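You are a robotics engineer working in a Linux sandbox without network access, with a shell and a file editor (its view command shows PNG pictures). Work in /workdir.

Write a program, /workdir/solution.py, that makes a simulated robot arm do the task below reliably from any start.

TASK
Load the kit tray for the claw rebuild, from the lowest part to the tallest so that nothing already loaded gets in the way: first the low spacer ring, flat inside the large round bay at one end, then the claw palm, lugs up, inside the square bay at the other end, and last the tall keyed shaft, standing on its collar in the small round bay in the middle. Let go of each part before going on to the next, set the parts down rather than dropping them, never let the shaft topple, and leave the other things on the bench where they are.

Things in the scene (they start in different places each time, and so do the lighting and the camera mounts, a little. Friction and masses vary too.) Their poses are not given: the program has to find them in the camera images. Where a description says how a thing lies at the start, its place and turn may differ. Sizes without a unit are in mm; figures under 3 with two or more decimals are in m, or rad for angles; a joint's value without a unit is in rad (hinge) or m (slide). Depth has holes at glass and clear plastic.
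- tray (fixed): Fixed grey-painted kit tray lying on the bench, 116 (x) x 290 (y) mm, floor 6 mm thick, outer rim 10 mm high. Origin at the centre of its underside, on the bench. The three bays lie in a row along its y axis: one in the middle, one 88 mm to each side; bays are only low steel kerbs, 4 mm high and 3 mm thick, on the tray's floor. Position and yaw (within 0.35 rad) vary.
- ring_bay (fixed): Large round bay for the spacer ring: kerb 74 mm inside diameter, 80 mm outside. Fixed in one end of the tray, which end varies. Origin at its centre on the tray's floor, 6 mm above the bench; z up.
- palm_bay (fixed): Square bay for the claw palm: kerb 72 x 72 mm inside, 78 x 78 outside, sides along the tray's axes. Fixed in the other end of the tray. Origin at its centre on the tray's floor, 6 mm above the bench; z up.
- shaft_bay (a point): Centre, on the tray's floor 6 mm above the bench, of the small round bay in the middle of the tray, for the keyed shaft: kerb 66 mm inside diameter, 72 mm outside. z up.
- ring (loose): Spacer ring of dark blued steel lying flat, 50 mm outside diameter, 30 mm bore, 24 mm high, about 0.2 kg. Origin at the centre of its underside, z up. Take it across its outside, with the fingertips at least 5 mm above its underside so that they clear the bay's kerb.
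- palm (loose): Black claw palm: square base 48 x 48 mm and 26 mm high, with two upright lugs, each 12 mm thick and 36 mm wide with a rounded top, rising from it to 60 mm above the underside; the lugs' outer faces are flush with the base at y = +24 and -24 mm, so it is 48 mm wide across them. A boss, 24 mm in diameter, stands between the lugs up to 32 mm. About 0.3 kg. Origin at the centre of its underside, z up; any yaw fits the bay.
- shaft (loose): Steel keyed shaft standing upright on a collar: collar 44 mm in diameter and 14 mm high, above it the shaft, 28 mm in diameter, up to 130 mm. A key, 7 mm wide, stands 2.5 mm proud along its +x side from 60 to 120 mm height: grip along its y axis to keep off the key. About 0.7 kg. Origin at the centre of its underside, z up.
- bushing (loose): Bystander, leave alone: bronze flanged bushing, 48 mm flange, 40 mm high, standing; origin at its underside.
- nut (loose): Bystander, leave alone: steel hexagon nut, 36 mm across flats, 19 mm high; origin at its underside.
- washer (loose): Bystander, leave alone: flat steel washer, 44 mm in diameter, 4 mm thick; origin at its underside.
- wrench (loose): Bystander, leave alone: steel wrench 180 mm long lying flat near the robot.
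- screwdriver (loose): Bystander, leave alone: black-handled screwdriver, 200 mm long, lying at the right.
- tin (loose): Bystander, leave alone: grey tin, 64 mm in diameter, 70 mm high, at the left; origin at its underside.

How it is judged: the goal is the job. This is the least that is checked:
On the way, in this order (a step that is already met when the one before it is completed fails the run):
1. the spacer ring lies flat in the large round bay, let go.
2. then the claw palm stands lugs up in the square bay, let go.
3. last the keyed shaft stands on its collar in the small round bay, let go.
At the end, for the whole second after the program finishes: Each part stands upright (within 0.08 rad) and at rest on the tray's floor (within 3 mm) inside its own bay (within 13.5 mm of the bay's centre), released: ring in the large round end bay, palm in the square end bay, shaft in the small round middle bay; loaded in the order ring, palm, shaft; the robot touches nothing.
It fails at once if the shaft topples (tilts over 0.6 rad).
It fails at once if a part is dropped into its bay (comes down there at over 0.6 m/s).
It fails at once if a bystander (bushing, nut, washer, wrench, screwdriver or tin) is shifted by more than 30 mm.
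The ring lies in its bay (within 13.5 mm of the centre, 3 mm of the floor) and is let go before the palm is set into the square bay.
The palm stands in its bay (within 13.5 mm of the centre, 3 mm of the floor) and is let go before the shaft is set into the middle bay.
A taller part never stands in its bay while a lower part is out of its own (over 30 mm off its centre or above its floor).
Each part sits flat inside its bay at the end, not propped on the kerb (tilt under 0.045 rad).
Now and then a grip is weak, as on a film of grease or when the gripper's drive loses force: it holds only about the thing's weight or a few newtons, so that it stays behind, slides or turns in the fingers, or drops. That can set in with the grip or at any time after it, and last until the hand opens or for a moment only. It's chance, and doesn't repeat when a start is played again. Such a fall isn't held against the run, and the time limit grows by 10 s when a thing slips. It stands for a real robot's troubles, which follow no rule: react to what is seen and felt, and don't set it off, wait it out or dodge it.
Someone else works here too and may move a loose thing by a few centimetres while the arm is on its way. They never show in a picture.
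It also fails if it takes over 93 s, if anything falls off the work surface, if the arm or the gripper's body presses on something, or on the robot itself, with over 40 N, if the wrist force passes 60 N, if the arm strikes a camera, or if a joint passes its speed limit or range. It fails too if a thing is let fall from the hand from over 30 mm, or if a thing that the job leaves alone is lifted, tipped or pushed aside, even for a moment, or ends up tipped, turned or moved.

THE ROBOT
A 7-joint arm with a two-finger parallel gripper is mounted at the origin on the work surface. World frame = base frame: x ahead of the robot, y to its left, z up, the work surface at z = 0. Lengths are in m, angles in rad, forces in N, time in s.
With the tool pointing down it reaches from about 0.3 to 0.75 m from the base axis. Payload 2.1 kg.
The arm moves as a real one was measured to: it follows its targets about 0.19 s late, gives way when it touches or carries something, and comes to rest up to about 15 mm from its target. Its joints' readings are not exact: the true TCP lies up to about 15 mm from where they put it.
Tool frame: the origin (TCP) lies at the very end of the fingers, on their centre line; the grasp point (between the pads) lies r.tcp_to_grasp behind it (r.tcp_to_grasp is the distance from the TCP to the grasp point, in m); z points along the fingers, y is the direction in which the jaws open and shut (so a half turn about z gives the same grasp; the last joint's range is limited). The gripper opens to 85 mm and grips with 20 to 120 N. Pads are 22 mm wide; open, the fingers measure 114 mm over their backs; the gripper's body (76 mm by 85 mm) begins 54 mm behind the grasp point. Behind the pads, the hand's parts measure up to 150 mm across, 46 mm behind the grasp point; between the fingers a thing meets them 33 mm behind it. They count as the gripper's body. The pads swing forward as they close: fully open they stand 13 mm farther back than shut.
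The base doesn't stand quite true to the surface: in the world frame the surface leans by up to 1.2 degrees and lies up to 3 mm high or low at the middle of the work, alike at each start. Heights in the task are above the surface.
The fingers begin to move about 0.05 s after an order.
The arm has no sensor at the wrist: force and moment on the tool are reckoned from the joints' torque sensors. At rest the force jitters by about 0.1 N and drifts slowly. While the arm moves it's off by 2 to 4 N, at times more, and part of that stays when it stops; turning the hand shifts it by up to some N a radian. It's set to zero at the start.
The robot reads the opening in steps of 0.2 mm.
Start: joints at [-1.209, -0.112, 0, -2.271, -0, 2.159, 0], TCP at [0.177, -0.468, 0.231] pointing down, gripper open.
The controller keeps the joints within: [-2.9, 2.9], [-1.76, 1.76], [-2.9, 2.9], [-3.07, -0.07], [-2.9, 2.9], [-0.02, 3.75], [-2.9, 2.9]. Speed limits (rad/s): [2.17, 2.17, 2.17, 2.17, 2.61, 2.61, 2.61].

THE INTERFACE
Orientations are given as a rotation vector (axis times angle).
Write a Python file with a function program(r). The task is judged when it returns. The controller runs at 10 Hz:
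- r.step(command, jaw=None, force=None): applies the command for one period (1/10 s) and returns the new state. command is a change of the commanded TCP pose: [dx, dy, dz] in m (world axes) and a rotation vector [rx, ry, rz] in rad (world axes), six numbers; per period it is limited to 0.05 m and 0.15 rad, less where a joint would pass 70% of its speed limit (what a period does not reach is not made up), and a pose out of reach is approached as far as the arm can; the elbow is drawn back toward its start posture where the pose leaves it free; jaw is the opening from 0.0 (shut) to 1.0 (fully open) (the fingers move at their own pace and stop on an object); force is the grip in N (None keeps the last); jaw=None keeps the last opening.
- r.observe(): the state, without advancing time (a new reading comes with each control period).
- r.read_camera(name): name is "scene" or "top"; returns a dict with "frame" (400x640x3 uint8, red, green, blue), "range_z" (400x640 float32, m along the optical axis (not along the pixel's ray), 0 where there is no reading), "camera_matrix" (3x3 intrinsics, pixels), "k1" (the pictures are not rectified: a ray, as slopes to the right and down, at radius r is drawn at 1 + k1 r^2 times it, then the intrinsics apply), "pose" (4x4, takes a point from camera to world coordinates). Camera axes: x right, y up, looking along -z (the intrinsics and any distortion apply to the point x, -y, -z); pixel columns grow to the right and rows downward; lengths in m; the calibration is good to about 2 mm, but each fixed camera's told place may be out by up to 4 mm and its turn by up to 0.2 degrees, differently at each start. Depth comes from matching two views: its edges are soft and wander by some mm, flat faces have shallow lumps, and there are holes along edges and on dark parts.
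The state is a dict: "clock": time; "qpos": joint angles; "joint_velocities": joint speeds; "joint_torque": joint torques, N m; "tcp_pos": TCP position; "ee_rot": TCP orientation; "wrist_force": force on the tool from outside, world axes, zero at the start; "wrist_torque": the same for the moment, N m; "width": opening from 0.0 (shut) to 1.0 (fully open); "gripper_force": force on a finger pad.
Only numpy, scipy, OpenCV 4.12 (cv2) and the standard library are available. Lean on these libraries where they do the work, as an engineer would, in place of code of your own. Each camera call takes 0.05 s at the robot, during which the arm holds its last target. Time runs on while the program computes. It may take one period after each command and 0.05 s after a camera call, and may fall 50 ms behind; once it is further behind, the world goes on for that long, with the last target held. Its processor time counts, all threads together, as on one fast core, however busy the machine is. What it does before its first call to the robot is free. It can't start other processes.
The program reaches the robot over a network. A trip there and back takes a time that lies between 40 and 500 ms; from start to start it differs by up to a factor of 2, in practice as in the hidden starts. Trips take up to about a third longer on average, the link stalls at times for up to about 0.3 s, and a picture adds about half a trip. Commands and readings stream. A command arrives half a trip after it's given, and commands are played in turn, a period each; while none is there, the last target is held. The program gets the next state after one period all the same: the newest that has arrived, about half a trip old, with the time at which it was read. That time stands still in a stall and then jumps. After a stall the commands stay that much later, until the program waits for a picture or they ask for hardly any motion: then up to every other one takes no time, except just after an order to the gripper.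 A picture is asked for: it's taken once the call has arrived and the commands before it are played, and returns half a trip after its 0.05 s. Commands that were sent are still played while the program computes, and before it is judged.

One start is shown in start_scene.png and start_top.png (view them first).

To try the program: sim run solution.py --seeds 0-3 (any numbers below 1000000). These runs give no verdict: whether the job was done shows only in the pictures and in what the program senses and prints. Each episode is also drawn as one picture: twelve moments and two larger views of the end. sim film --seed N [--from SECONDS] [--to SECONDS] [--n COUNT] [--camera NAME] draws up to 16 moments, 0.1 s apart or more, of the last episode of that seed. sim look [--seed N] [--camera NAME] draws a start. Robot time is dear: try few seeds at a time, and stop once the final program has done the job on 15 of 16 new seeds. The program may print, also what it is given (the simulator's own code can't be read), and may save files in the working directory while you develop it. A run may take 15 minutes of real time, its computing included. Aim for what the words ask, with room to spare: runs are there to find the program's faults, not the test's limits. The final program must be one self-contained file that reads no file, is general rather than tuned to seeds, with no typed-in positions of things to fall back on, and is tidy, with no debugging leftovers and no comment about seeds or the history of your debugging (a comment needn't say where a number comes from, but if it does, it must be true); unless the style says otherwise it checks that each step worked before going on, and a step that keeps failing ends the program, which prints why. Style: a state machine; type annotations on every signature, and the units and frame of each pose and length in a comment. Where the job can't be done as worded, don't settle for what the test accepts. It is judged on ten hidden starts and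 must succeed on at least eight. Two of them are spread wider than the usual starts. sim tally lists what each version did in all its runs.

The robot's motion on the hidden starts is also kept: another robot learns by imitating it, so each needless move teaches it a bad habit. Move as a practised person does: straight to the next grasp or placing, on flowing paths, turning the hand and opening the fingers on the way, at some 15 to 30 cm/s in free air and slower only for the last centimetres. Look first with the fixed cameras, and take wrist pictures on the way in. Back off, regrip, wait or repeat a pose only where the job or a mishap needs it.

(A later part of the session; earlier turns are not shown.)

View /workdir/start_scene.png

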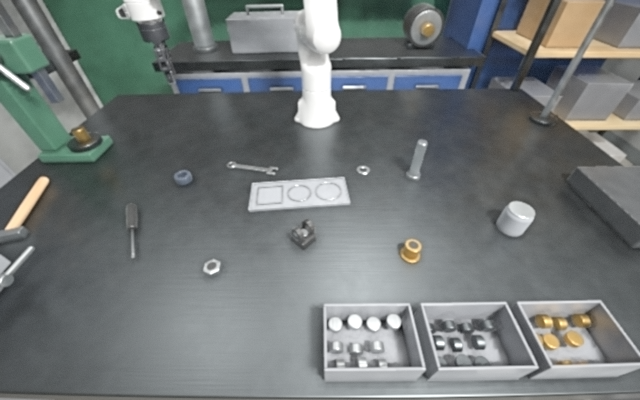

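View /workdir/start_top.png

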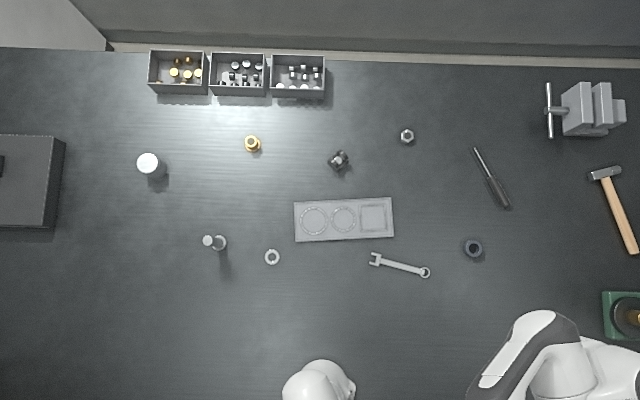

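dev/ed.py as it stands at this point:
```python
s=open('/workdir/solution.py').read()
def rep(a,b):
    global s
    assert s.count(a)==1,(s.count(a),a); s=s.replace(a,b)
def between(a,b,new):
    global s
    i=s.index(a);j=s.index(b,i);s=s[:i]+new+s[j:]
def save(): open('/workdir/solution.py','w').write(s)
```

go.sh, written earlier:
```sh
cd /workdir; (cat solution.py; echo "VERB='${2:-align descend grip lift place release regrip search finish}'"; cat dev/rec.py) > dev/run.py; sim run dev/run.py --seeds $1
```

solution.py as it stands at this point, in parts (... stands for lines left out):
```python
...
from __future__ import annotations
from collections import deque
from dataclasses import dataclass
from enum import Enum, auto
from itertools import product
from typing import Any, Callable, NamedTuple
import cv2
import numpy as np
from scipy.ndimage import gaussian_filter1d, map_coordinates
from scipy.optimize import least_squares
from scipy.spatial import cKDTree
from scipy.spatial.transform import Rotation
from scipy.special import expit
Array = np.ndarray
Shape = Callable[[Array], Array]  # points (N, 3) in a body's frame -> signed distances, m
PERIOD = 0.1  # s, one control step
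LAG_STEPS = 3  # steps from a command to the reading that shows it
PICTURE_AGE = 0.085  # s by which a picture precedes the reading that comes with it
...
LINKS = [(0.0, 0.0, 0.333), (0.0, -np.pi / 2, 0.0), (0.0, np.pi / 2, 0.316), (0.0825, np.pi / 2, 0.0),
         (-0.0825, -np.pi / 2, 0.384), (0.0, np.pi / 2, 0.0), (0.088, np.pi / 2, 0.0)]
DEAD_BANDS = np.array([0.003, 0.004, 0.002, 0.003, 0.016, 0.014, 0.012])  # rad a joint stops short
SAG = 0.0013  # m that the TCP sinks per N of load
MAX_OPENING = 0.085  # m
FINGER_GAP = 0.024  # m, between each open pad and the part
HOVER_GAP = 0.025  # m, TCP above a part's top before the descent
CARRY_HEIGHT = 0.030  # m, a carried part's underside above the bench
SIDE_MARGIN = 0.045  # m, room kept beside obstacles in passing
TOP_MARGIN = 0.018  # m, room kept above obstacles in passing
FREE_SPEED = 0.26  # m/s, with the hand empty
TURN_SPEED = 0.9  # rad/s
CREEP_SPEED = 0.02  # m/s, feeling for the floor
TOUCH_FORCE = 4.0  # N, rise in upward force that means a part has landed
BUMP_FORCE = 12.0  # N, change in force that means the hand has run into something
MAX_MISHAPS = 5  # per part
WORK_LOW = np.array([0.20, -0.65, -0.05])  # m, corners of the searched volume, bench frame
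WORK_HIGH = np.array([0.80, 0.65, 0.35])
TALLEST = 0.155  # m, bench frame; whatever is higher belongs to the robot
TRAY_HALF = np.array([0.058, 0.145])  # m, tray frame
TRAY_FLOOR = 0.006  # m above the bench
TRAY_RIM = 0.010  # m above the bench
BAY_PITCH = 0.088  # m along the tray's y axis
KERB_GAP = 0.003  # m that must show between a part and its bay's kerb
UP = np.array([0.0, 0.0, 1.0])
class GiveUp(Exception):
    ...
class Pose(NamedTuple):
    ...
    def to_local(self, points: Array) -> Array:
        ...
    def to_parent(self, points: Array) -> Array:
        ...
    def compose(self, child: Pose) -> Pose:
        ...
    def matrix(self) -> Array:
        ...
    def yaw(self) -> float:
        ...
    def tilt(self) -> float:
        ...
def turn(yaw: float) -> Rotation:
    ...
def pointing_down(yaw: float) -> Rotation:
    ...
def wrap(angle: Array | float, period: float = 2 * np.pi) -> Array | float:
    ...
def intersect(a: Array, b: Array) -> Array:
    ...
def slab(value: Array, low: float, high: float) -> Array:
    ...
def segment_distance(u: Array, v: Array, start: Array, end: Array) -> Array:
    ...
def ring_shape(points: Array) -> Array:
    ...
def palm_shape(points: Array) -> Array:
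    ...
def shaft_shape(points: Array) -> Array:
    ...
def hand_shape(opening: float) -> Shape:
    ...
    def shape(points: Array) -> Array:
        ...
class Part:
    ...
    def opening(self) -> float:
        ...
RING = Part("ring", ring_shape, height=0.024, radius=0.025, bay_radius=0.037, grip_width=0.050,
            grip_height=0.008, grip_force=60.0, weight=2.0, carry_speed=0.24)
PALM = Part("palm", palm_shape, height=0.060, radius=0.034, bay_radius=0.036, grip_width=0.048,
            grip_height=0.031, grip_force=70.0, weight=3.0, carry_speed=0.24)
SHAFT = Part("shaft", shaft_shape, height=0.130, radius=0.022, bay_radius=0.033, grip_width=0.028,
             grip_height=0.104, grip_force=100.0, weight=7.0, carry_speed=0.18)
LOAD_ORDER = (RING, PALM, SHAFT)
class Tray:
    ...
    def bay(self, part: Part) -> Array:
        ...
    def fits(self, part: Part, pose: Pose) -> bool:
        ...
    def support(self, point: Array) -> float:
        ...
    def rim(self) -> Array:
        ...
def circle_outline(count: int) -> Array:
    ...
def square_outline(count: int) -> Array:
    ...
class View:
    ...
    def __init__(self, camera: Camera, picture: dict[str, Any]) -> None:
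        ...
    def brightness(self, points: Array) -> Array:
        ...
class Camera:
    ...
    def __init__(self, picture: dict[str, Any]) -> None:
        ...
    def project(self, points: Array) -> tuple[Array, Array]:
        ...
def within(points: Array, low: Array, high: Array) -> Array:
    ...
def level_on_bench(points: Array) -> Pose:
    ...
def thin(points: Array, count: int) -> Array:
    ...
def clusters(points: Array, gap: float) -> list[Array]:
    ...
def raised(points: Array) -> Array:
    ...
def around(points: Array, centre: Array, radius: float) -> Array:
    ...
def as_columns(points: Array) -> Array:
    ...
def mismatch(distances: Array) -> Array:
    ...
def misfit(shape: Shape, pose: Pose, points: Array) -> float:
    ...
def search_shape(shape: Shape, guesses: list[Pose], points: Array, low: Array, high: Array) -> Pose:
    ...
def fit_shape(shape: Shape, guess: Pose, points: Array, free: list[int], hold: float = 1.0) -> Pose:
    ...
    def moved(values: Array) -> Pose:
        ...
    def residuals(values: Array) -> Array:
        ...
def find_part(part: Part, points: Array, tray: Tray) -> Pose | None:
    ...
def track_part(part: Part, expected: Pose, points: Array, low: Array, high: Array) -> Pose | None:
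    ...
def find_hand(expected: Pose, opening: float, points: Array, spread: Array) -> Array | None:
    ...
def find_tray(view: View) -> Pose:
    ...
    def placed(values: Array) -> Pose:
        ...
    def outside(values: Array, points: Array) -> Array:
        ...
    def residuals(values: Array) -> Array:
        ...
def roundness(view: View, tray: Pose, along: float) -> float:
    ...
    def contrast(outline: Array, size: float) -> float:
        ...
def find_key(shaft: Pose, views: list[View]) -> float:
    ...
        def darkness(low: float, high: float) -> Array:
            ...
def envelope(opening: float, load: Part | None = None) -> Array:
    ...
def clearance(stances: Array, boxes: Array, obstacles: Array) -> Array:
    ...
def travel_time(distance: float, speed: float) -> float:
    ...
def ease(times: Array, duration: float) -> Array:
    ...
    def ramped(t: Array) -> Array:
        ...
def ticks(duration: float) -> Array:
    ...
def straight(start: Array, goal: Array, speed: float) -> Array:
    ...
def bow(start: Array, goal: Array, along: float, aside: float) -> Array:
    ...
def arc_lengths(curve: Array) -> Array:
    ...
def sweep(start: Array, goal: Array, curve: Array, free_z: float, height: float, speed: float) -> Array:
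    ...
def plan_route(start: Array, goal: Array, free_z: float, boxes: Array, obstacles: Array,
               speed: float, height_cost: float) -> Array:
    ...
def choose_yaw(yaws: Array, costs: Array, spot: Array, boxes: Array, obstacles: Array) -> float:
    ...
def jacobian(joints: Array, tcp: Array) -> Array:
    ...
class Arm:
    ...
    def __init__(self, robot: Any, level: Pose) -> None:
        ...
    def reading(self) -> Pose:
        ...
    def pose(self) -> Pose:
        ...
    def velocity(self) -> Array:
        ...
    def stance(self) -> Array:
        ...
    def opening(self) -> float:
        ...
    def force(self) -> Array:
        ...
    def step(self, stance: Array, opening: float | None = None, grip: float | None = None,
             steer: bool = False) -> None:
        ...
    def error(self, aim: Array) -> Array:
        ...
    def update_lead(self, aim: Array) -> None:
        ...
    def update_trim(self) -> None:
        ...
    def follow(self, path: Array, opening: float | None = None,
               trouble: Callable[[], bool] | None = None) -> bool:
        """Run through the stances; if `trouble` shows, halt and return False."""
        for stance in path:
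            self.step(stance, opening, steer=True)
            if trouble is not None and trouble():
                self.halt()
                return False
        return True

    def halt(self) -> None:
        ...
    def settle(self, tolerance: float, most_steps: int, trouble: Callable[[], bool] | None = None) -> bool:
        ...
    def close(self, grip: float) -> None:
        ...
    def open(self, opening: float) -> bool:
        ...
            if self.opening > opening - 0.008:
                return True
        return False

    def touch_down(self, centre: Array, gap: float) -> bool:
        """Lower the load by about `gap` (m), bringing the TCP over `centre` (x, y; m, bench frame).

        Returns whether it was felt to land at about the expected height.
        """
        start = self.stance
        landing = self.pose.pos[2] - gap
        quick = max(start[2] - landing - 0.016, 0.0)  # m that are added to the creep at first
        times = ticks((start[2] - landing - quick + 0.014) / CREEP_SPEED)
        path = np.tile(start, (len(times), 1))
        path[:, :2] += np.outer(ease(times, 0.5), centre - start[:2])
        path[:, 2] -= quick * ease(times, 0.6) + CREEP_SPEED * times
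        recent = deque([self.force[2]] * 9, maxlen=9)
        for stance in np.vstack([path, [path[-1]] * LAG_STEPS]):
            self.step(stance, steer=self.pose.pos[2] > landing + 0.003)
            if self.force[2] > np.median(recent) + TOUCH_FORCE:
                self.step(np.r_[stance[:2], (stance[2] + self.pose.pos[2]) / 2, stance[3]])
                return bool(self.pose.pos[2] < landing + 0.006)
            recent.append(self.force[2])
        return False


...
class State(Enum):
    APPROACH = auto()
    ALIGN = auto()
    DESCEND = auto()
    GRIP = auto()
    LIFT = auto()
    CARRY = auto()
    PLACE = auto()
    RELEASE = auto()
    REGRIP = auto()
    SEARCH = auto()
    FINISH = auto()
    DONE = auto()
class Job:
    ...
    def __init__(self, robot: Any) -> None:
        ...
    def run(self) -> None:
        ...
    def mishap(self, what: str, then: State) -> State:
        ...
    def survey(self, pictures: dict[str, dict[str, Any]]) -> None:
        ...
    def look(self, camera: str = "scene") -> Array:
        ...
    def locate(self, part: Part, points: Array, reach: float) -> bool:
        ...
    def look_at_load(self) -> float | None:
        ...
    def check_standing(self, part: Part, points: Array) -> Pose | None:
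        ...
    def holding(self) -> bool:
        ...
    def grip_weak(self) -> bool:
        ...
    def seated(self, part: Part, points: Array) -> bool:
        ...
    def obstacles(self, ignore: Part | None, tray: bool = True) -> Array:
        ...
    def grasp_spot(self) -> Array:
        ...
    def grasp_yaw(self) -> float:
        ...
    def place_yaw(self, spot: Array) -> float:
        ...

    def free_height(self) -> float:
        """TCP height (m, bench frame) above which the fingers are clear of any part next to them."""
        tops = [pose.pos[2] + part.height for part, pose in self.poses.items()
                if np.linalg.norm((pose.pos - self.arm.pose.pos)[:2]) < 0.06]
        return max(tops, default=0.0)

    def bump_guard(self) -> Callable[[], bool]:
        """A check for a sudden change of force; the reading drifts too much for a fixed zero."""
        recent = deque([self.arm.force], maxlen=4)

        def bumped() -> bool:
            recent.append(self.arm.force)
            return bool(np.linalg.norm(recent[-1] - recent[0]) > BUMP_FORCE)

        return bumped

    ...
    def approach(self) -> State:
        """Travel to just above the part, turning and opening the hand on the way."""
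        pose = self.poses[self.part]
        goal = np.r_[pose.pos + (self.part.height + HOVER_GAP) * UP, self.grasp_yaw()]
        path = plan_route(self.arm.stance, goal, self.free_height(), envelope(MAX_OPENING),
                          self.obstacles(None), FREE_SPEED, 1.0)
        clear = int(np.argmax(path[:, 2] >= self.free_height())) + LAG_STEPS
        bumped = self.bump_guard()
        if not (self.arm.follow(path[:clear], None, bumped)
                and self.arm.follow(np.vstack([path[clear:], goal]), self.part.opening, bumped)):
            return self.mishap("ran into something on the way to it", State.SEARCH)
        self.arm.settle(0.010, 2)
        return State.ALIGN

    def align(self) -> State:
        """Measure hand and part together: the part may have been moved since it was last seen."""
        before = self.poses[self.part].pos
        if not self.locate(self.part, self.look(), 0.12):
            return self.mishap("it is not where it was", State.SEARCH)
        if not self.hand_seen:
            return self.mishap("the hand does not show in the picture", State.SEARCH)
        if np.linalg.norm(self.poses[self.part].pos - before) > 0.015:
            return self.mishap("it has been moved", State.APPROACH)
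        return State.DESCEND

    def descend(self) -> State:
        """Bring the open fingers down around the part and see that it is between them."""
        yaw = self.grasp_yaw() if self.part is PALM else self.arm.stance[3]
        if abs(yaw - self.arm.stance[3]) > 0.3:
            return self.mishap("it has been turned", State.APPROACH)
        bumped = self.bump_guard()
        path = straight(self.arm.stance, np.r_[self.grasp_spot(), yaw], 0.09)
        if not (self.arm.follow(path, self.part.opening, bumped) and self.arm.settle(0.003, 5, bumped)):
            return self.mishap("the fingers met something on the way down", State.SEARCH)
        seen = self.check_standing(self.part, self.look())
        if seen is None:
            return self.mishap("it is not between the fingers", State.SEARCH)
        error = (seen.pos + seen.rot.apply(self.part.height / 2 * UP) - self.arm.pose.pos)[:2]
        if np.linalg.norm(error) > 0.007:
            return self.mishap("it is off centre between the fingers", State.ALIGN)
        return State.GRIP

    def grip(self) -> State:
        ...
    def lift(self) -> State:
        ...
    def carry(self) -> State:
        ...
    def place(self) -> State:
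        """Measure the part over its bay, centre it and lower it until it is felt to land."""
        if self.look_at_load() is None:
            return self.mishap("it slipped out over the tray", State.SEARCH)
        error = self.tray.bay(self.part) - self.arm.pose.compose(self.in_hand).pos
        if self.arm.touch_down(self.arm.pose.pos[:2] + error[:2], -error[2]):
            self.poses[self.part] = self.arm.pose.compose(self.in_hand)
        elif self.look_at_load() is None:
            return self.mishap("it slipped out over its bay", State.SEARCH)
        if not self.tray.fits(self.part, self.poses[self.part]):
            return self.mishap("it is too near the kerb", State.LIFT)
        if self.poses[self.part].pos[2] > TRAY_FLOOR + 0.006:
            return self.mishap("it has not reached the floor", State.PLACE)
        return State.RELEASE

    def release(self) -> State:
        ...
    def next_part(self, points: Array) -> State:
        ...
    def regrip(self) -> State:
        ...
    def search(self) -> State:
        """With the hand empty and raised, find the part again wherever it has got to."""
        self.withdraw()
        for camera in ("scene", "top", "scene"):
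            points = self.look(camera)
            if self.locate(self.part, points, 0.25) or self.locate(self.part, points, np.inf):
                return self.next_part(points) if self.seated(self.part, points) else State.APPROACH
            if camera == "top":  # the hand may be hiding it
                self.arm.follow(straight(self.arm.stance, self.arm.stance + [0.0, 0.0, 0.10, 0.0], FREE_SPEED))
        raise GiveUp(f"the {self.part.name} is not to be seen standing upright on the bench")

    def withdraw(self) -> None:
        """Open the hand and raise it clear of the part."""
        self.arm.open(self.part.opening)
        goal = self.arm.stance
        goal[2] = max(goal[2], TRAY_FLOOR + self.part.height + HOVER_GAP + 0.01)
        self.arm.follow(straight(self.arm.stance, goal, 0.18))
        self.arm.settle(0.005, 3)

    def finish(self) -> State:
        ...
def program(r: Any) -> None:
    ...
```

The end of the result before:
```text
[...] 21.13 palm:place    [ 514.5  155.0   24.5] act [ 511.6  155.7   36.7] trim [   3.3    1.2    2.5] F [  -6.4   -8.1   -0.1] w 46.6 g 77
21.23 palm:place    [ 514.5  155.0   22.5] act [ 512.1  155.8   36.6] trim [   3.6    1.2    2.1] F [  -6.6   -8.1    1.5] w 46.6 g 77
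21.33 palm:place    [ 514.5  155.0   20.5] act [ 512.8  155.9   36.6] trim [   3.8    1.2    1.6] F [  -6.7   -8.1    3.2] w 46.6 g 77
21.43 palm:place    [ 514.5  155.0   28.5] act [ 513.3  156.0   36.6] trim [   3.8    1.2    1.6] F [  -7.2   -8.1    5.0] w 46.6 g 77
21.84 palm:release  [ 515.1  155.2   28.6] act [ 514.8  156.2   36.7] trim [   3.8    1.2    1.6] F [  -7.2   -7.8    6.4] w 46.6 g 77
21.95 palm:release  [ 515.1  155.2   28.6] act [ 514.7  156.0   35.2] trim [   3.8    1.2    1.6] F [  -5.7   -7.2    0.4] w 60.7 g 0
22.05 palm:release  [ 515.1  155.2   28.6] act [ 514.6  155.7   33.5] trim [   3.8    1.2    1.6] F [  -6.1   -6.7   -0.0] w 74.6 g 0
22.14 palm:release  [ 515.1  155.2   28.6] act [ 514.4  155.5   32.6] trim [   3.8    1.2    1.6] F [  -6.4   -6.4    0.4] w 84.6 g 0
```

```bash
cd /workdir/dev; python3 - <<'E'
from ed import *
rep("Returns whether it was felt to land at about the expected height.","Returns whether it was felt to land: the upward force rose and the hand stopped sinking.")
between('            self.step(stance, steer=self.pose.pos[2] > landing','        return False\n\n\n# ---------------------------------------------------------------- the job','''            before = self.pose.pos[2]
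            self.step(stance, steer=before > landing + 0.003)
            pressed = self.force[2] - np.median(recent)
            if pressed > TOUCH_FORCE and before - self.pose.pos[2] < 0.001:
                self.lead[2] = self.trim[2] = 0.0
                self.step(np.r_[stance[:2], self.pose.pos[2], stance[3]])
                return True
            if pressed < TOUCH_FORCE / 2:
                recent.append(self.force[2])
''')
between('        if self.arm.touch_down(self.arm.pose.pos[:2]','        return State.RELEASE','''        if self.arm.touch_down(self.arm.pose.pos[:2] + error[:2], -error[2]) and self.holding():
            self.poses[self.part] = self.arm.pose.compose(self.in_hand)
        elif self.look_at_load() is None:
            return self.mishap("it slipped out over its bay", State.SEARCH)
        elif self.poses[self.part].pos[2] > TRAY_FLOOR + 0.004:
            return self.mishap("it has not reached the floor", State.PLACE)
        if not self.tray.fits(self.part, self.poses[self.part]):
            return self.mishap("it is too near the kerb", State.LIFT)
''')
between('        before = self.poses[self.part].pos\n        if not self.locate','        if not (self.arm.follow(path, self.part.opening','''        if not self.locate(self.part, self.look(), 0.12):
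            return self.mishap("it is not where it was", State.SEARCH)
        if not self.hand_seen:
            return self.mishap("the hand does not show in the picture", State.SEARCH)
        return State.DESCEND if self.can_descend() else self.mishap("it has been moved", State.APPROACH)

    def descend(self) -> State:
        """Bring the open fingers down around the part and see that it is between them."""
        bumped = self.bump_guard()
        path = straight(self.arm.stance, np.r_[self.grasp_spot(), self.grasp_yaw()], 0.09)
''')
rep('''    def bump_guard(''','''    def can_descend(self) -> bool:
        """Whether the hand is near enough over the part to correct its aim on the way down."""
        stance, spot = self.arm.stance, self.grasp_spot()
        above = stance[2] > self.poses[self.part].pos[2] + self.part.height + HOVER_GAP / 3
        return bool(np.linalg.norm(spot[:2] - stance[:2]) < (0.04 if above else 0.012)
                    and abs(self.grasp_yaw() - stance[3]) < 0.35)

    def bump_guard(''')
rep('''                return self.next_part(points) if self.seated(self.part, points) else State.APPROACH
''','''                if self.seated(self.part, points):
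                    return self.next_part(points)
                return State.DESCEND if self.hand_seen and self.can_descend() else State.APPROACH
''')
rep("self.part.height + HOVER_GAP + 0.01)","self.part.height + HOVER_GAP)")
save()
E
sed -n '/^class State/,$p' ../solution.py; awk 'length>110' ../solution.py | wc -l
```

```bash
cd /workdir; bash dev/go.sh 9-14 "descend lift place release regrip search finish" | grep -v -E ":grip|drawn" | cut -c1-190
```

```text
class State(Enum):
    APPROACH = auto()
    ALIGN = auto()
    DESCEND = auto()
    GRIP = auto()
    LIFT = auto()
    CARRY = auto()
    PLACE = auto()
    RELEASE = auto()
    REGRIP = auto()
    SEARCH = auto()
    FINISH = auto()
    DONE = auto()


class Job:
    """The state machine. Each state's method does one step, checks it and names the next state."""

    def __init__(self, robot: Any) -> None:
        self.robot = robot
        pictures = {name: robot.read_camera(name) for name in ("scene", "top")}
        self.cameras = {name: Camera(picture) for name, picture in pictures.items()}
        self.arm = Arm(robot, self.cameras["scene"].level)
        self.poses: dict[Part, Pose] = {}  # bench frame, as last seen
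        self.part = LOAD_ORDER[0]  # the one being worked on
        self.loaded: set[Part] = set()
        self.mishaps = dict.fromkeys(LOAD_ORDER, 0)
        self.in_hand: Pose | None = None  # the held part in the tool frame
        self.hand = self.arm.pose  # the TCP in the latest picture, bench frame
        self.hand_seen = False
        self.survey(pictures)

    def run(self) -> None:
        handlers = {State.APPROACH: self.approach, State.ALIGN: self.align, State.DESCEND: self.descend,
                    State.GRIP: self.grip, State.LIFT: self.lift, State.CARRY: self.carry,
                    State.PLACE: self.place, State.RELEASE: self.release, State.REGRIP: self.regrip,
                    State.SEARCH: self.search, State.FINISH: self.finish}
        state = State.APPROACH
        while state is not State.DONE:
            state = handlers[state]()

    def mishap(self, what: str, then: State) -> State:
        print(f"{self.arm.state['clock']:.1f} s, {self.part.name}: {what}")
        self.mishaps[self.part] += 1
        if self.mishaps[self.part] > MAX_MISHAPS:
            raise GiveUp(f"the {self.part.name} keeps going wrong, last: {what}")
        return then

    # Looking

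    def survey(self, pictures: dict[str, dict[str, Any]]) -> None:
        """Find the tray, the parts and the bystanders, and register the top camera to the scene's."""
        scene, top = (View(self.cameras[name], pictures[name]) for name in ("scene", "top"))
        tray = find_tray(scene)
        shift = tray.pos - find_tray(top).pos
        if np.linalg.norm(shift) > 0.025:
            raise GiveUp("the cameras disagree on where the tray is")
        top.camera.pose = Pose(top.camera.pose.pos + shift, top.camera.pose.rot)
        top = View(top.camera, pictures["top"])
        if sum(roundness(view, tray, BAY_PITCH) - roundness(view, tray, -BAY_PITCH) for view in (scene, top)) < 0:
            tray = Pose(tray.pos, turn(tray.yaw + np.pi))
        self.tray = Tray(tray)

        points = raised(np.vstack([scene.points, top.points]))
        for part in LOAD_ORDER:
            pose = (find_part(part, points, self.tray) or find_part(part, raised(scene.points), self.tray)
                    or find_part(part, raised(top.points), self.tray))
            if pose is None:
                raise GiveUp(f"the {part.name} is not in sight")
            self.poses[part] = pose
            points = points[~around(points, pose.pos, part.radius + 0.015)]
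        self.bystanders = as_columns(np.vstack([np.empty((0, 3)), *clusters(points, 0.01)]))
        self.key_yaw = find_key(self.poses[SHAFT], [scene, top])  # rad, bench frame

    def look(self, camera: str = "scene") -> Array:
        """Take a picture and measure the hand in it; return the other raised points (bench frame)."""
        picture = self.robot.read_camera(camera)
        self.arm.state = self.robot.observe()
        points = View(self.cameras[camera], picture).points
        points = points[points[:, 2] > TRAY_RIM + 0.002]
        travel = PICTURE_AGE * self.arm.velocity
        self.hand = Pose(self.arm.pose.pos - travel, self.arm.pose.rot)
        if camera == "scene":
            spread = np.array([0.007, 0.007, 0.0]) if self.hand_seen else np.full(3, 0.018)
            seen = find_hand(self.hand, self.arm.opening, points, spread)
            if seen is not None:
                self.arm.offset = seen + travel - self.arm.reading().pos
                self.hand, self.hand_seen = Pose(seen, self.hand.rot), True
        points = points[points[:, 2] < TALLEST + CARRY_HEIGHT]
        return points[hand_shape(self.arm.opening)(self.hand.to_local(points)) > 0.004]

    def locate(self, part: Part, points: Array, reach: float) -> bool:
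        """Update a standing part's pose if it shows within `reach` (m) of where it was."""
        points = raised(points[around(points, self.poses[part].pos, reach)])
        taken = cKDTree(self.obstacles(part, tray=False)[:, :2]).query(points[:, :2])[0] < 0.01
        pose = find_part(part, points[~taken], self.tray)
        if pose is not None:
            self.poses[part] = pose
        return pose is not None

    def look_at_load(self) -> float | None:
        """Measure the held part; return how far (m) it has slid down, or None if it is gone."""
        points = self.look()
        expected = self.hand.compose(self.in_hand)
        pose = track_part(self.part, expected, points, np.array([-0.007, -0.007, -CARRY_HEIGHT]),
                          np.array([0.007, 0.007, 0.0])) or expected
        self.poses[self.part] = pose
        self.in_hand = Pose(self.hand.to_local(pose.pos), self.hand.rot.inv() * pose.rot)
        return float(expected.pos[2] - pose.pos[2]) if self.holding() else None

    def check_standing(self, part: Part, points: Array) -> Pose | None:
        """The pose (bench frame) of a part that stands about where it should, if it shows there."""
        last = self.poses[part]
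        spread = np.array([0.014, 0.014, 0.0])
        return track_part(part, Pose(np.r_[last.pos[:2], self.tray.support(last.pos)], turn(last.yaw)),
                          points, -spread, spread)

    def holding(self) -> bool:
        return abs(self.arm.opening - self.part.grip_width) < 0.005

    def grip_weak(self) -> bool:
        return self.arm.state["gripper_force"] < 0.4 * self.part.grip_force

    def seated(self, part: Part, points: Array) -> bool:
        """Whether the part shows upright on the floor of its bay."""
        pose = self.check_standing(part, points)
        if pose is None:
            return False
        self.poses[part] = pose
        return self.tray.fits(part, pose) and abs(pose.pos[2] - TRAY_FLOOR) < 0.006 and pose.tilt < 0.2

    # Choosing

    def obstacles(self, ignore: Part | None, tray: bool = True) -> Array:
        """Everything but the ignored part, as columns (x, y, top), m, bench frame."""
        columns = [self.bystanders, self.tray.rim()] if tray else [self.bystanders]
        for part, pose in self.poses.items():
            if part is not ignore:
                outline = square_outline(8) * part.grip_width / 2 if part is PALM else circle_outline(8) * part.radius
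                columns.append(pose.to_parent(np.c_[outline, np.full(8, part.height)]))
        return np.vstack(columns)

    def grasp_spot(self) -> Array:
        """TCP position for gripping the part, m, bench frame."""
        return self.poses[self.part].pos + self.part.grip_height * UP

    def grasp_yaw(self) -> float:
        """Hand yaw (rad, bench frame): across the palm's lugs, off the shaft's key, with little turning."""
        spot, now = self.grasp_spot(), self.arm.stance[3]
        if self.part is RING:  # best with the fingers to either side in the scene camera's picture
            sight = self.cameras["scene"].pose.pos - spot
            best, leeway, weight = np.arctan2(sight[1], sight[0]), np.linspace(-1.5, 1.5, 21), 0.7
        elif self.part is PALM:
            best, leeway, weight = self.poses[PALM].yaw, np.zeros(1), 0.0
        else:
            best, leeway, weight = self.key_yaw, np.linspace(-0.2, 0.2, 5), 3.0
        yaws = (wrap(best, np.pi) + np.pi * np.array([[-1], [0], [1]]) + leeway).ravel()
        costs = 0.6 * np.abs(yaws - now) + 0.3 * np.abs(yaws) + weight * np.tile(leeway ** 2, 3)
        return choose_yaw(yaws, costs, spot, envelope(self.part.opening), self.obstacles(self.part))

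    def place_yaw(self, spot: Array) -> float:
        """Hand yaw (rad, bench frame) at the bay: the palm square to it, and little turning."""
        now = self.arm.stance[3]
        if self.part is PALM:
            askew = wrap(self.tray.pose.yaw - self.poses[PALM].yaw, np.pi / 2)
            turns = askew + np.pi / 2 * np.arange(-2, 3)
        else:
            turns = np.linspace(-1.5, 1.5, 21)
        costs = 0.6 * np.abs(turns) + 0.2 * np.abs(now + turns)
        return choose_yaw(now + turns, costs, spot, envelope(self.part.opening),
                          self.obstacles(self.part, tray=False))

    def free_height(self) -> float:
        """TCP height (m, bench frame) above which the fingers are clear of any part next to them."""
        tops = [pose.pos[2] + part.height for part, pose in self.poses.items()
                if np.linalg.norm((pose.pos - self.arm.pose.pos)[:2]) < 0.06]
        return max(tops, default=0.0)

    def can_descend(self) -> bool:
        """Whether the hand is near enough over the part to correct its aim on the way down."""
        stance, spot = self.arm.stance, self.grasp_spot()
        above = stance[2] > self.poses[self.part].pos[2] + self.part.height + HOVER_GAP / 3
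        return bool(np.linalg.norm(spot[:2] - stance[:2]) < (0.04 if above else 0.012)
                    and abs(self.grasp_yaw() - stance[3]) < 0.35)

    def bump_guard(self) -> Callable[[], bool]:
        """A check for a sudden change of force; the reading drifts too much for a fixed zero."""
        recent = deque([self.arm.force], maxlen=4)

        def bumped() -> bool:
            recent.append(self.arm.force)
            return bool(np.linalg.norm(recent[-1] - recent[0]) > BUMP_FORCE)

        return bumped

    # States

    def approach(self) -> State:
        """Travel to just above the part, turning and opening the hand on the way."""
        pose = self.poses[self.part]
        goal = np.r_[pose.pos + (self.part.height + HOVER_GAP) * UP, self.grasp_yaw()]
        path = plan_route(self.arm.stance, goal, self.free_height(), envelope(MAX_OPENING),
                          self.obstacles(None), FREE_SPEED, 1.0)
        clear = int(np.argmax(path[:, 2] >= self.free_height())) + LAG_STEPS
        bumped = self.bump_guard()
        if not (self.arm.follow(path[:clear], None, bumped)
                and self.arm.follow(np.vstack([path[clear:], goal]), self.part.opening, bumped)):
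            return self.mishap("ran into something on the way to it", State.SEARCH)
        self.arm.settle(0.010, 2)
        return State.ALIGN

    def align(self) -> State:
        """Measure hand and part together: the part may have been moved since it was last seen."""
        if not self.locate(self.part, self.look(), 0.12):
            return self.mishap("it is not where it was", State.SEARCH)
        if not self.hand_seen:
            return self.mishap("the hand does not show in the picture", State.SEARCH)
        return State.DESCEND if self.can_descend() else self.mishap("it has been moved", State.APPROACH)

    def descend(self) -> State:
        """Bring the open fingers down around the part and see that it is between them."""
        bumped = self.bump_guard()
        path = straight(self.arm.stance, np.r_[self.grasp_spot(), self.grasp_yaw()], 0.09)
        if not (self.arm.follow(path, self.part.opening, bumped) and self.arm.settle(0.003, 5, bumped)):
            return self.mishap("the fingers met something on the way down", State.SEARCH)
        seen = self.check_standing(self.part, self.look())
        if seen is None:
            return self.mishap("it is not between the fingers", State.SEARCH)
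        error = (seen.pos + seen.rot.apply(self.part.height / 2 * UP) - self.arm.pose.pos)[:2]
        if np.linalg.norm(error) > 0.007:
            return self.mishap("it is off centre between the fingers", State.ALIGN)
        return State.GRIP

    def grip(self) -> State:
        """Close, and check the width and the force of the grip."""
        self.arm.close(self.part.grip_force)
        if not self.holding():
            self.arm.open(self.part.opening)
            return self.mishap("the fingers did not close on it", State.SEARCH)
        if self.part is SHAFT and self.arm.opening > SHAFT.grip_width - 0.001:  # the pads give 0.002 m
            self.key_yaw = self.arm.stance[3] + np.pi / 2
            self.arm.open(self.part.opening)
            return self.mishap("a pad is on the key", State.APPROACH)
        if self.grip_weak():
            self.arm.open(self.part.opening)
            return self.mishap("the grip is weak", State.ALIGN)
        centred = self.arm.pose.to_local(self.poses[self.part].pos) * [1.0, 0.0, 1.0]
        self.in_hand = Pose(centred, pointing_down(0.0))  # closing squares it up between the pads
        return State.LIFT

    def lift(self) -> State:
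        """Raise the part to carrying height and see that it came along."""
        start = self.arm.stance
        rise = max(CARRY_HEIGHT - self.poses[self.part].pos[2], 0.0)
        self.arm.load = self.part.weight
        firm = self.arm.follow(straight(start, start + [0.0, 0.0, rise, 0.0], 0.13), trouble=self.grip_weak)
        slid = self.look_at_load()
        if slid is None:
            return self.mishap("it stayed behind", State.SEARCH)
        if not firm or slid > 0.007:
            return self.mishap("the grip has weakened", State.REGRIP)
        return State.CARRY

    def carry(self) -> State:
        """Take the part to just above its bay, keeping low and going around what is in the way."""
        bay = self.tray.bay(self.part)
        yaw = self.place_yaw(bay + self.part.grip_height * UP)
        hang = pointing_down(yaw).apply(self.in_hand.pos)  # m, bench axes, from the TCP to the underside
        goal = np.r_[np.r_[bay[:2], CARRY_HEIGHT] - hang, yaw]
        path = plan_route(self.arm.stance, goal, 0.0, envelope(self.part.grip_width, self.part),
                          self.obstacles(self.part), self.part.carry_speed, 6.0 if self.part is SHAFT else 2.0)
        bumped = self.bump_guard()
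        if not self.arm.follow(path, trouble=lambda: bumped() or not self.holding()):
            if self.look_at_load() is None:
                return self.mishap("it slipped out on the way", State.SEARCH)
            return self.mishap("it caught on something on the way", State.LIFT)
        self.arm.settle(0.004, 3)
        return State.PLACE

    def place(self) -> State:
        """Measure the part over its bay, centre it and lower it until it is felt to land."""
        if self.look_at_load() is None:
            return self.mishap("it slipped out over the tray", State.SEARCH)
        error = self.tray.bay(self.part) - self.arm.pose.compose(self.in_hand).pos
        if self.arm.touch_down(self.arm.pose.pos[:2] + error[:2], -error[2]) and self.holding():
            self.poses[self.part] = self.arm.pose.compose(self.in_hand)
        elif self.look_at_load() is None:
            return self.mishap("it slipped out over its bay", State.SEARCH)
        elif self.poses[self.part].pos[2] > TRAY_FLOOR + 0.004:
            return self.mishap("it has not reached the floor", State.PLACE)
        if not self.tray.fits(self.part, self.poses[self.part]):
            return self.mishap("it is too near the kerb", State.LIFT)
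        return State.RELEASE

    def release(self) -> State:
        """Let go, and see that the part is seated before going on."""
        if not self.arm.open(self.part.opening):
            return self.mishap("the fingers do not open", State.RELEASE)
        points = self.look()
        if not self.seated(self.part, points):
            return self.mishap("it is not seated in its bay", State.SEARCH)
        return self.next_part(points)

    def next_part(self, points: Array) -> State:
        """Count the part as loaded and turn to the lowest one that is not."""
        self.loaded.add(self.part)
        waiting = [part for part in LOAD_ORDER if part not in self.loaded]
        for part in waiting:
            self.locate(part, points, 0.12)
        if not waiting:
            return State.FINISH
        self.part = waiting[0]
        return State.APPROACH

    def regrip(self) -> State:
        """Set a sliding part back down and let go, to take it afresh."""
        pos = self.poses[self.part].pos
        floor = self.tray.support(pos)
        if pos[2] > floor + 0.003:
            self.arm.touch_down(self.arm.stance[:2], self.arm.pose.compose(self.in_hand).pos[2] - floor)
        self.arm.open(self.part.opening)
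        return State.ALIGN

    def search(self) -> State:
        """With the hand empty and raised, find the part again wherever it has got to."""
        self.withdraw()
        for camera in ("scene", "top", "scene"):
            points = self.look(camera)
            if self.locate(self.part, points, 0.25) or self.locate(self.part, points, np.inf):
                if self.seated(self.part, points):
                    return self.next_part(points)
                return State.DESCEND if self.hand_seen and self.can_descend() else State.APPROACH
            if camera == "top":  # the hand may be hiding it
                self.arm.follow(straight(self.arm.stance, self.arm.stance + [0.0, 0.0, 0.10, 0.0], FREE_SPEED))
        raise GiveUp(f"the {self.part.name} is not to be seen standing upright on the bench")

    def withdraw(self) -> None:
        """Open the hand and raise it clear of the part."""
        self.arm.open(self.part.opening)
        goal = self.arm.stance
        goal[2] = max(goal[2], TRAY_FLOOR + self.part.height + HOVER_GAP)
        self.arm.follow(straight(self.arm.stance, goal, 0.18))
        self.arm.settle(0.005, 3)

    def finish(self) -> State:
        """Withdraw, and see that all three parts are still seated."""
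        self.withdraw()
        points = self.look()
        for part in LOAD_ORDER:
            if not self.seated(part, points):
                self.part = part
                self.loaded.discard(part)
                return self.mishap("it is no longer seated in its bay", State.SEARCH)
        return State.DONE


def program(r: Any) -> None:
    cv2.setNumThreads(1)
    try:
        Job(r).run()
    except GiveUp as reason:
        print(f"Stopped: {reason}.")
    else:
        print("The ring, the palm and the shaft are seated in their bays.")
6
```

```text
seed 9: ran (37.03 s, 0.29 s of it while the program computed)
  peaks (forces smoothed over 0.04 s; joint_speed as a share of its limit): {'wrist_N': 9.82, 'joint_speed': 0.43}; upsets: ['ring was moved 22 mm at 3.9 s']
  printed:
    tray [514.8  13.1   0. ] -2.95 {'ring': array([536., 325.]), 'palm': array([622., 152.]), 'shaft': array([ 376., -429.])} key 2.18
      6.2 ring:descend   off [-8.5  0.1 -4.2] trk [-1.3  0.5 -1.1] part [ 2.  -1.   0.7] tilt 0.00 yaw -0.63 w 85.1 g 0 F [-0.3  1.8 -1.4]
      7.5 ring:lift      off [-8.3  0.3 -5.2] trk [ 2.6  1.2 -6.3] part [ 0.4 -2.5 -3.4] tilt 0.03 yaw -0.63 w 48.0 g 62 F [-0.4  1.6 -2.5]
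     12.0 ring:place     off [-7.9  3.8 -6. ] trk [-0.3  1.5 -0. ] part [-0.3  1.5 -1.1] tilt 0.00 yaw -0.63 w 48.0 g 63 F [-2.1  0.3  3.3]
     12.7 ring:release   off [-8.1  3.4 -5.5] trk [2.1 1.6 1.2] part [-0.2  1.4 -0.7] tilt 0.01 yaw -0.63 w 85.1 g 0 F [-0.5  0.6 -0.8]
     16.5 palm:descend   off [-8.5  1.1 -5.8] trk [-0.4 -1.9  1.5] part [ 0.5  1.4 -1.2] tilt 0.00 yaw 0.12 w 85.1 g 0 F [-2.6  3.4 -0.7]
     17.8 palm:lift      off [-8.3  1.1 -6.1] trk [ 0.9  0.4 -7.4] part [-0.9 -0.5 -5.2] tilt 0.02 yaw 0.12 w 46.6 g 76 F [-2.7  3.6 -2.6]
     20.9 palm:place     off [-8.1  0.3 -5.4] trk [-1.5 -0.5 -0. ] part [-1.2 -0.4 -0.3] tilt 0.03 yaw 0.18 w 46.6 g 76 F [-2.5  3.2  1.6]
     21.6 palm:release   off [-8.4  1.5 -5.4] trk [-0.6 -0.7  0.2] part [-0.9  0.7  0.2] tilt 0.02 yaw 0.18 w 85.1 g 0 F [-1.8  3.6 -1.1]
     26.5 shaft:descend  off [-5.9  4.7 -6.6] trk [ 2.2  0.8 -0.9] part [-0.9 -0.4  0.7] tilt 0.00 yaw -0.86 w 76.1 g 0 F [ 0.2  1.2 -1.6]
     28.0 shaft:lift     off [-5.1  4.6 -8.9] trk [-1.3  1.1 -7.7] part [-0.8  1.7 -2.4] tilt 0.02 yaw -0.86 w 25.4 g 98 F [-1.1 -0.3 -6.5]
     33.5 shaft:place    off [-8.3  3.4 -4.9] trk [-2.9 -1.3 -0. ] part [-2.4 -2.   0.6] tilt 0.03 yaw -0.86 w 25.4 g 99 F [-1.3 -0.3 -0.9]
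     34.3 shaft:release  off [-8.2  3.7 -5.2] trk [ 0.6 -2.1  0.5] part [-2.1 -3.8 -0.5] tilt 0.01 yaw -0.86 w 76.1 g 0 F [-0.5  0.  -1.5]
     35.6 shaft:finish   off [-8.3  3.5 -5.5] trk [ 4.3 -0.9 -1.4] part [-1.9 -4.3 -0.8] tilt 0.01 yaw -0.86 w 76.1 g 0 F [-0.6  0.6 -1.6]
    The ring, the palm and the shaft are seated in their bays.
    log 60432
seed 10: ran (36.25 s, 0.25 s of it while the program computed)
  peaks (forces smoothed over 0.04 s; joint_speed as a share of its limit): {'wrist_N': 8.44, 'joint_speed': 0.4}
  printed:
    tray [460.2 -32.1   0. ] -0.25 {'ring': array([641.,  52.]), 'palm': array([ 517., -439.]), 'shaft': array([587., 328.])} key -0.09
      6.0 ring:descend   off [-4.1  3.9 -5.2] trk [-1.8  1.5  1.4] part [ 2.1 -2.4 -0.7] tilt 0.00 yaw -0.21 w 85.1 g 0 F [-0.  -2.1 -0.3]
      7.3 ring:lift      off [-4.1  3.9 -5.1] trk [ 2.5  0.5 -7.4] part [ 2.5 -0.5 -4.8] tilt 0.03 yaw -0.21 w 47.6 g 62 F [ 0.3 -2.4 -0.8]
     10.7 ring:place     off [-4.2  2.  -4.1] trk [-0.7 -1.  -0. ] part [-0.6 -1.  -1.5] tilt 0.03 yaw -0.21 w 47.6 g 63 F [-1.4 -1.7  4.2]
     11.2 ring:release   off [-4.3  2.1 -4.2] trk [-0.4 -1.2 -0.1] part [ 0.2  0.1 -1.2] tilt 0.01 yaw -0.21 w 85.1 g 0 F [-0.6 -1.8  0.4]
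     16.2 palm:descend   off [-2.9  7.3 -5. ] trk [-0.8  1.5  1.2] part [ 3.1 -1.4 -2.1] tilt 0.00 yaw -1.67 w 85.1 g 0 F [-0.4  0.3 -0.1]
     17.5 palm:lift      off [-1.7  6.9 -4.7] trk [ 0.3 -0.1 -9.1] part [-2.4 -0.2 -6.8] tilt 0.03 yaw -1.67 w 46.6 g 77 F [-1.   1.1 -3.6]
     21.6 palm:place     off [-3.8  5.1 -5.3] trk [-1.3 -0.4 -0.1] part [-0.7 -0.5 -0.8] tilt 0.02 yaw -1.84 w 46.6 g 78 F [-1.   0.8  2.5]
     22.1 palm:release   off [-4.   5.4 -4.8] trk [-1.  -0.5 -0.2] part [-1.5 -1.2 -0. ] tilt 0.01 yaw -1.84 w 85.1 g 0 F [-0.   0.4 -0.1]
     27.0 shaft:descend  off [-3.6  2.4 -4.4] trk [ 0.2 -0.2 -0.3] part [ 0.4 -0.9 -0.4] tilt 0.00 yaw -0.19 w 76.1 g 0 F [-0.9 -2.3 -0.6]
     28.4 shaft:lift     off [-3.8  2.2 -5.3] trk [  0.3  -0.7 -10.1] part [-0.9 -2.1 -4.5] tilt 0.02 yaw -0.19 w 25.4 g 99 F [ 0.1 -0.9 -7.4]
     32.9 shaft:place    off [-3.6  4.7 -4. ] trk [-2.8  0.2  0. ] part [-2.   0.2 -0.5] tilt 0.03 yaw -0.19 w 25.4 g 99 F [-1.5 -2.4 -2.9]
     33.5 shaft:release  off [-3.8  4.9 -4.5] trk [1.2 0.4 0.2] part [-0.8  1.4 -0.7] tilt 0.01 yaw -0.19 w 76.1 g 0 F [-1.8 -2.8  0. ]
     34.8 shaft:finish   off [-3.9  5.1 -4.2] trk [ 4.1  0.6 -1.5] part [-0.8  2.1 -0.4] tilt 0.01 yaw -0.19 w 76.1 g 0 F [ 0.6 -2.9 -0.4]
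    The ring, the palm and the shaft are seated in their bays.
    log 54858
seed 11: ran (18.05 s, 0.26 s of it while the program computed)
  peaks (forces smoothed over 0.04 s; joint_speed as a share of its limit): {'wrist_N': 1.43, 'joint_speed': 0.3}
  printed:
    tray [491.1 -47.4   0. ] 2.82 {'ring': array([ 628., -295.]), 'palm': array([518., 293.]), 'shaft': array([693., 103.])} key 3.14
    3.3 s, ring: it is not where it was
      4.0 ring:search    off [-4.8  2.4 -5.6] trk [-0.7  2.7 -3. ] part [  4.9  -1.8 -34.7] tilt 0.41 yaw 0.53 w 85.1 g 0 F [2.7 2.1 0.8]
    5.3 s, ring: it is not between the fingers
      5.3 ring:descend   off [-4.7  2.2 -5.2] trk [-1.9 -0.8  1.8] part [ 1.9  0.9 -2.2] tilt 0.41 yaw 0.52 w 85.1 g 0 F [ 2.2  1.3 -0. ]
      6.5 ring:search    off [-4.9  2.4 -6.2] trk [ 3.2 -2.5 -1.4] part [ -2.2   1.9 -36. ] tilt 0.40 yaw 0.52 w 85.1 g 0 F [2.2 1.7 1.3]
    7.6 s, ring: it is not between the fingers
      7.6 ring:descend   off [-5.1  2.6 -4.8] trk [-2.2  0.6 -1.5] part [ 2.4 -0.8  0.1] tilt 0.40 yaw 0.52 w 85.1 g 0 F [2.6 0.7 0.5]
      8.6 ring:search    off [-5.   1.9 -6.1] trk [ 3.  -1.5 -0.7] part [ -4.7   3.5 -36.8] tilt 0.41 yaw 0.52 w 85.1 g 0 F [ 2.3  1.9 -0.6]
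    9.7 s, ring: it is not between the fingers
      9.7 ring:descend   off [-5.   1.9 -4.5] trk [-2.1  0.5 -1.4] part [ 2.1 -0.4 -0.2] tilt 0.41 yaw 0.52 w 85.1 g 0 F [2.6 2.6 1.2]
     12.0 ring:search    off [-3.6  2.2 -7.6] trk [ 1.9 -0.5  3.9] part [  -0.6   -2.7 -139.3] tilt 0.40 yaw 0.52 w 85.1 g 0 F [3.1 1.4 1.2]
    14.4 s, ring: it is not between the fingers
     14.4 ring:descend   off [-4.9  1.9 -6.6] trk [-1.2  0.8  0.5] part [ 2.6 -0.5 -1.6] tilt 0.40 yaw 0.52 w 85.1 g 0 F [2.2 2.  1.5]
    Stopped: the ring is not to be seen standing upright on the bench.
    log 46777
seed 12: ran (35.57 s, 0.22 s of it while the program computed)
  peaks (forces smoothed over 0.04 s; joint_speed as a share of its limit): {'wrist_N': 10.07, 'joint_speed': 0.5}
  printed:
    tray [461.4 -15.    0. ] -0.23 {'ring': array([534., 276.]), 'palm': array([ 518., -312.]), 'shaft': array([598., 179.])} key -0.44
      5.9 ring:descend   off [-6.  -0.4 -9.7] trk [-1.7 -0.4  0.6] part [ 2.2 -0.2 -0.7] tilt 0.00 yaw -0.59 w 85.1 g 0 F [-0.8 -1.1  0.2]
      7.2 ring:lift      off [ -5.5  -0.3 -10.8] trk [ 2.3  1.5 -6.2] part [ 0.  -2.4 -4.6] tilt 0.02 yaw -0.59 w 47.6 g 62 F [-1.  -0.7 -0.4]
     10.8 ring:place     off [-5.7  0.2 -9. ] trk [-1.1  0.1 -0. ] part [-1.1  0.1 -0.8] tilt 0.01 yaw -0.59 w 47.6 g 62 F [-2.  -1.1  3.5]
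     11.3 ring:release   off [-5.8 -0.5 -8.6] trk [1.  0.4 1.1] part [-0.9  0.3 -1.1] tilt 0.01 yaw -0.59 w 85.1 g 0 F [-1.5 -1.4 -0.3]
     16.1 palm:descend   off [-5.1  4.8 -8.5] trk [-0.1  1.9  1.8] part [ 0.7 -1.9 -1.6] tilt 0.00 yaw 1.12 w 85.1 g 0 F [ 0.4 -0.2 -0. ]
     17.4 palm:lift      off [-4.9  4.7 -9.5] trk [ 1.1  1.2 -7.7] part [-2.4  0.  -5. ] tilt 0.01 yaw 1.12 w 46.6 g 77 F [ 1.4 -0.1 -2.5]
     21.2 palm:place     off [-5.6  4.4 -8.8] trk [ 0.  -0.5 -0. ] part [ 0.7 -0.6 -0.9] tilt 0.00 yaw 1.35 w 46.6 g 78 F [ 0.2 -0.1  3.8]
     21.8 palm:release   off [-5.4  4.2 -9. ] trk [ 0.2 -0.5 -0.2] part [-0.5 -1.6 -0.4] tilt 0.02 yaw 1.35 w 85.1 g 0 F [ 1.6 -0.1 -0.3]
     26.4 shaft:descend  off [-5.6  0.7 -8.7] trk [ 0.6 -1.9 -1.2] part [-0.3  1.7  0.7] tilt 0.00 yaw -0.34 w 76.1 g 0 F [-0.2 -1.6  0.1]
     27.9 shaft:lift     off [ -5.    1.3 -10.8] trk [-0.3 -0.7 -8.9] part [-3.9  0.1 -2.7] tilt 0.04 yaw -0.34 w 25.4 g 99 F [-0.5 -0.4 -6.5]
     32.2 shaft:place    off [-5.6  3.1 -8.6] trk [-2.9  0.6 -0. ] part [-1.5  0.4 -0.2] tilt 0.02 yaw -0.34 w 25.4 g 99 F [-1.6 -1.   0. ]
     33.0 shaft:release  off [-5.8  2.7 -8.7] trk [0.4 0.1 0.2] part [-0.6  1.2  0.2] tilt 0.01 yaw -0.34 w 76.1 g 0 F [ 0.1 -0.7 -0.3]
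     34.2 shaft:finish   off [-5.9  2.8 -8.4] trk [ 4.   0.7 -1.2] part [-0.9  1.  -0.3] tilt 0.01 yaw -0.34 w 76.1 g 0 F [-0.4 -1.   0.4]
    The ring, the palm and the shaft are seated in their bays.
    log 58559
seed 13: ran (35.8 s, 0.28 s of it while the program computed)
  peaks (forces smoothed over 0.04 s; joint_speed as a share of its limit): {'wrist_N': 11.64, 'joint_speed': 0.44}; upsets: ['ring was moved 32 mm at 3.6 s']
  printed:
    tray [457.1  91.7   0. ] -0.17 {'ring': array([403., 370.]), 'palm': array([ 333., -293.]), 'shaft': array([571.,  77.])} key -0.17
    4.8 s, ring: it is not where it was
      5.7 ring:search    off [-7.5 -2.7 -4.1] trk [ 0.6  1.3 -4.9] part [-10.4 -26.  -43.3] tilt 0.01 yaw -0.63 w 85.1 g 0 F [ 1.6 -1.3  0.1]
      7.7 ring:descend   off [-6.9 -3.4 -4.4] trk [-1.3 -0.   0.1] part [0.7 0.8 0.2] tilt 0.01 yaw -0.58 w 85.1 g 0 F [ 2.5 -1.4  0.8]
      9.0 ring:lift      off [-6.6 -2.7 -4.9] trk [ 0.8  0.9 -7.8] part [-1.9 -1.2 -4.8] tilt 0.02 yaw -0.58 w 47.1 g 62 F [ 2.2 -0.9 -1.1]
     12.2 ring:place     off [-7.4 -1.3 -4.5] trk [-0.5 -1.9  0. ] part [-0.5 -1.9 -1.5] tilt 0.02 yaw -0.58 w 47.1 g 62 F [ 0.3 -2.1  4.8]
     12.8 ring:release   off [-7.4 -1.9 -4.6] trk [-0.5 -1.9 -0.1] part [-1.1 -3.  -0.8] tilt 0.01 yaw -0.58 w 85.1 g 0 F [ 1.2 -1.5  0.2]
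     18.0 palm:descend   off [-6.6  4.6 -3.3] trk [0.6 0.5 1.3] part [-0.8  1.3 -1. ] tilt 0.00 yaw -1.02 w 85.1 g 0 F [ 0.3 -0.5  0.9]
     19.4 palm:lift      off [-6.8  5.3 -5.4] trk [-1.3  0.1 -9.2] part [-1.4  2.3 -4.1] tilt 0.03 yaw -1.02 w 46.6 g 76 F [ 1.1  0.5 -2.5]
     23.6 palm:place     off [-7.4  4.  -4.6] trk [-0.9 -0.8 -0. ] part [-1.  -0.7 -1. ] tilt 0.04 yaw -0.19 w 46.6 g 76 F [ 1.4 -2.4  0.3]
     24.4 palm:release   off [-8.3  2.5 -3.9] trk [ 2.2 -1.2  1.1] part [ 0.1 -1.3 -0.4] tilt 0.01 yaw -0.19 w 85.1 g 0 F [ 1.  -2.9 -1. ]
     28.2 shaft:descend  off [-7.4  1.1 -4.6] trk [ 1.7 -0.  -1.5] part [-2.   0.   1.4] tilt 0.00 yaw -0.17 w 76.1 g 0 F [ 1.8 -2.3  1.4]
     29.6 shaft:lift     off [-6.9  1.1 -4.8] trk [ -2.8  -0.8 -13.9] part [-4.6  0.6 -3.1] tilt 0.03 yaw -0.17 w 25.4 g 99 F [ 3.1 -2.7 -8.7]
     32.5 shaft:place    off [-7.   0.7 -3.9] trk [-3.7 -1.4 -0. ] part [-2.4 -1.  -0. ] tilt 0.04 yaw -0.17 w 25.4 g 99 F [ 1.7 -2.9 -1.2]
     33.1 shaft:release  off [-7.2  0.1 -4.1] trk [ 0.1 -0.6  0. ] part [-1.  -0.9 -0.2] tilt 0.03 yaw -0.17 w 76.1 g 0 F [ 2.6 -2.2  0.9]
     34.4 shaft:finish   off [-7.2  0.3 -3.6] trk [ 4.1  0.1 -1.1] part [-1.6 -0.8  0.5] tilt 0.03 yaw -0.17 w 76.1 g 0 F [ 1.2 -0.8  0. ]
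    The ring, the palm and the shaft are seated in their bays.
    log 76805
seed 14: ran (32.89 s, 0.26 s of it while the program computed)
  peaks (forces smoothed over 0.04 s; joint_speed as a share of its limit): {'wrist_N': 9.7, 'joint_speed': 0.46}
  printed:
    tray [462.4 -16.7   0. ] -2.88 {'ring': array([629., -88.]), 'palm': array([ 560., -360.]), 'shaft': array([595., 257.])} key 2.44
      5.0 ring:descend   off [-6.9  4.9 -5.6] trk [-1.6  1.2  1.4] part [ 1.5 -2.3 -0.7] tilt 0.00 yaw -0.07 w 85.1 g 0 F [ 0.8  0.3 -0.2]
      6.3 ring:lift      off [-6.6  4.7 -6.5] trk [ 2.  -0.  -5.8] part [ 2.1  1.7 -4.4] tilt 0.01 yaw -0.07 w 47.6 g 62 F [ 0.2  0.6 -1. ]
      9.6 ring:place     off [-6.8  4.4 -5.1] trk [-1.3  0.1 -0. ] part [-1.2  0.1 -1.1] tilt 0.00 yaw -0.07 w 47.6 g 62 F [-1.   0.5  3.6]
     10.1 ring:release   off [-6.9  3.6 -5.1] trk [-0.9 -0.2  0. ] part [-1.1 -0.3 -0.8] tilt 0.01 yaw -0.07 w 85.1 g 0 F [-0.4  0.6 -0. ]
     14.0 palm:descend   off [-4.4  4.2 -6.1] trk [-0.2  2.2  1.3] part [ 0.  -0.8 -1.1] tilt 0.00 yaw -0.46 w 85.1 g 0 F [ 0.5  0.6 -0.3]
     15.3 palm:lift      off [-4.5  5.4 -6.4] trk [ 0.9 -0.8 -6.9] part [ 0.3  0.7 -4.9] tilt 0.02 yaw -0.46 w 46.6 g 76 F [ 0.3  0.2 -2.3]
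     19.9 palm:place     off [-7.2  0.8 -4.7] trk [-0.1 -1.3  0. ] part [ 0.4 -1.3 -0.4] tilt 0.01 yaw 0.28 w 46.6 g 77 F [-0.8  0.3  3.7]
     20.4 palm:release   off [-7.4  0.8 -4.8] trk [ 0.7 -1.7  0.2] part [ 0.1 -0.1 -0.1] tilt 0.00 yaw 0.28 w 85.1 g 0 F [-0.1  0.7 -0.1]
     24.2 shaft:descend  off [-7.1  0.7 -5.1] trk [ 0.8 -1.6 -1.7] part [-0.8  1.9  2. ] tilt 0.00 yaw -0.60 w 76.1 g 0 F [ 0.4  1.1 -1. ]
     25.6 shaft:lift     off [-6.9  1.  -6.1] trk [ -0.9  -0.8 -11.3] part [-2.8  0.5 -2. ] tilt 0.01 yaw -0.60 w 25.4 g 99 F [-0.4  0.4 -8.1]
     29.6 shaft:place    off [-6.5  3.8 -4.5] trk [-3.4  0.5 -0. ] part [-1.9  0.3  0.3] tilt 0.01 yaw -0.60 w 25.4 g 99 F [-0.7  0.1 -2.1]
     30.3 shaft:release  off [-6.8  3.6 -4.9] trk [ 0.1  0.7 -0. ] part [-1.4  0.8 -0.7] tilt 0.01 yaw -0.60 w 76.1 g 0 F [-0.1 -0.3 -0.2]
     31.5 shaft:finish   off [-6.7  3.8 -4.7] trk [ 4.   0.6 -1.4] part [-0.8  0.8 -0.7] tilt 0.00 yaw -0.60 w 76.1 g 0 F [ 0.6  0.3 -1.3]
    The ring, the palm and the shaft are seated in their bays.
    log 71019
6 run
```

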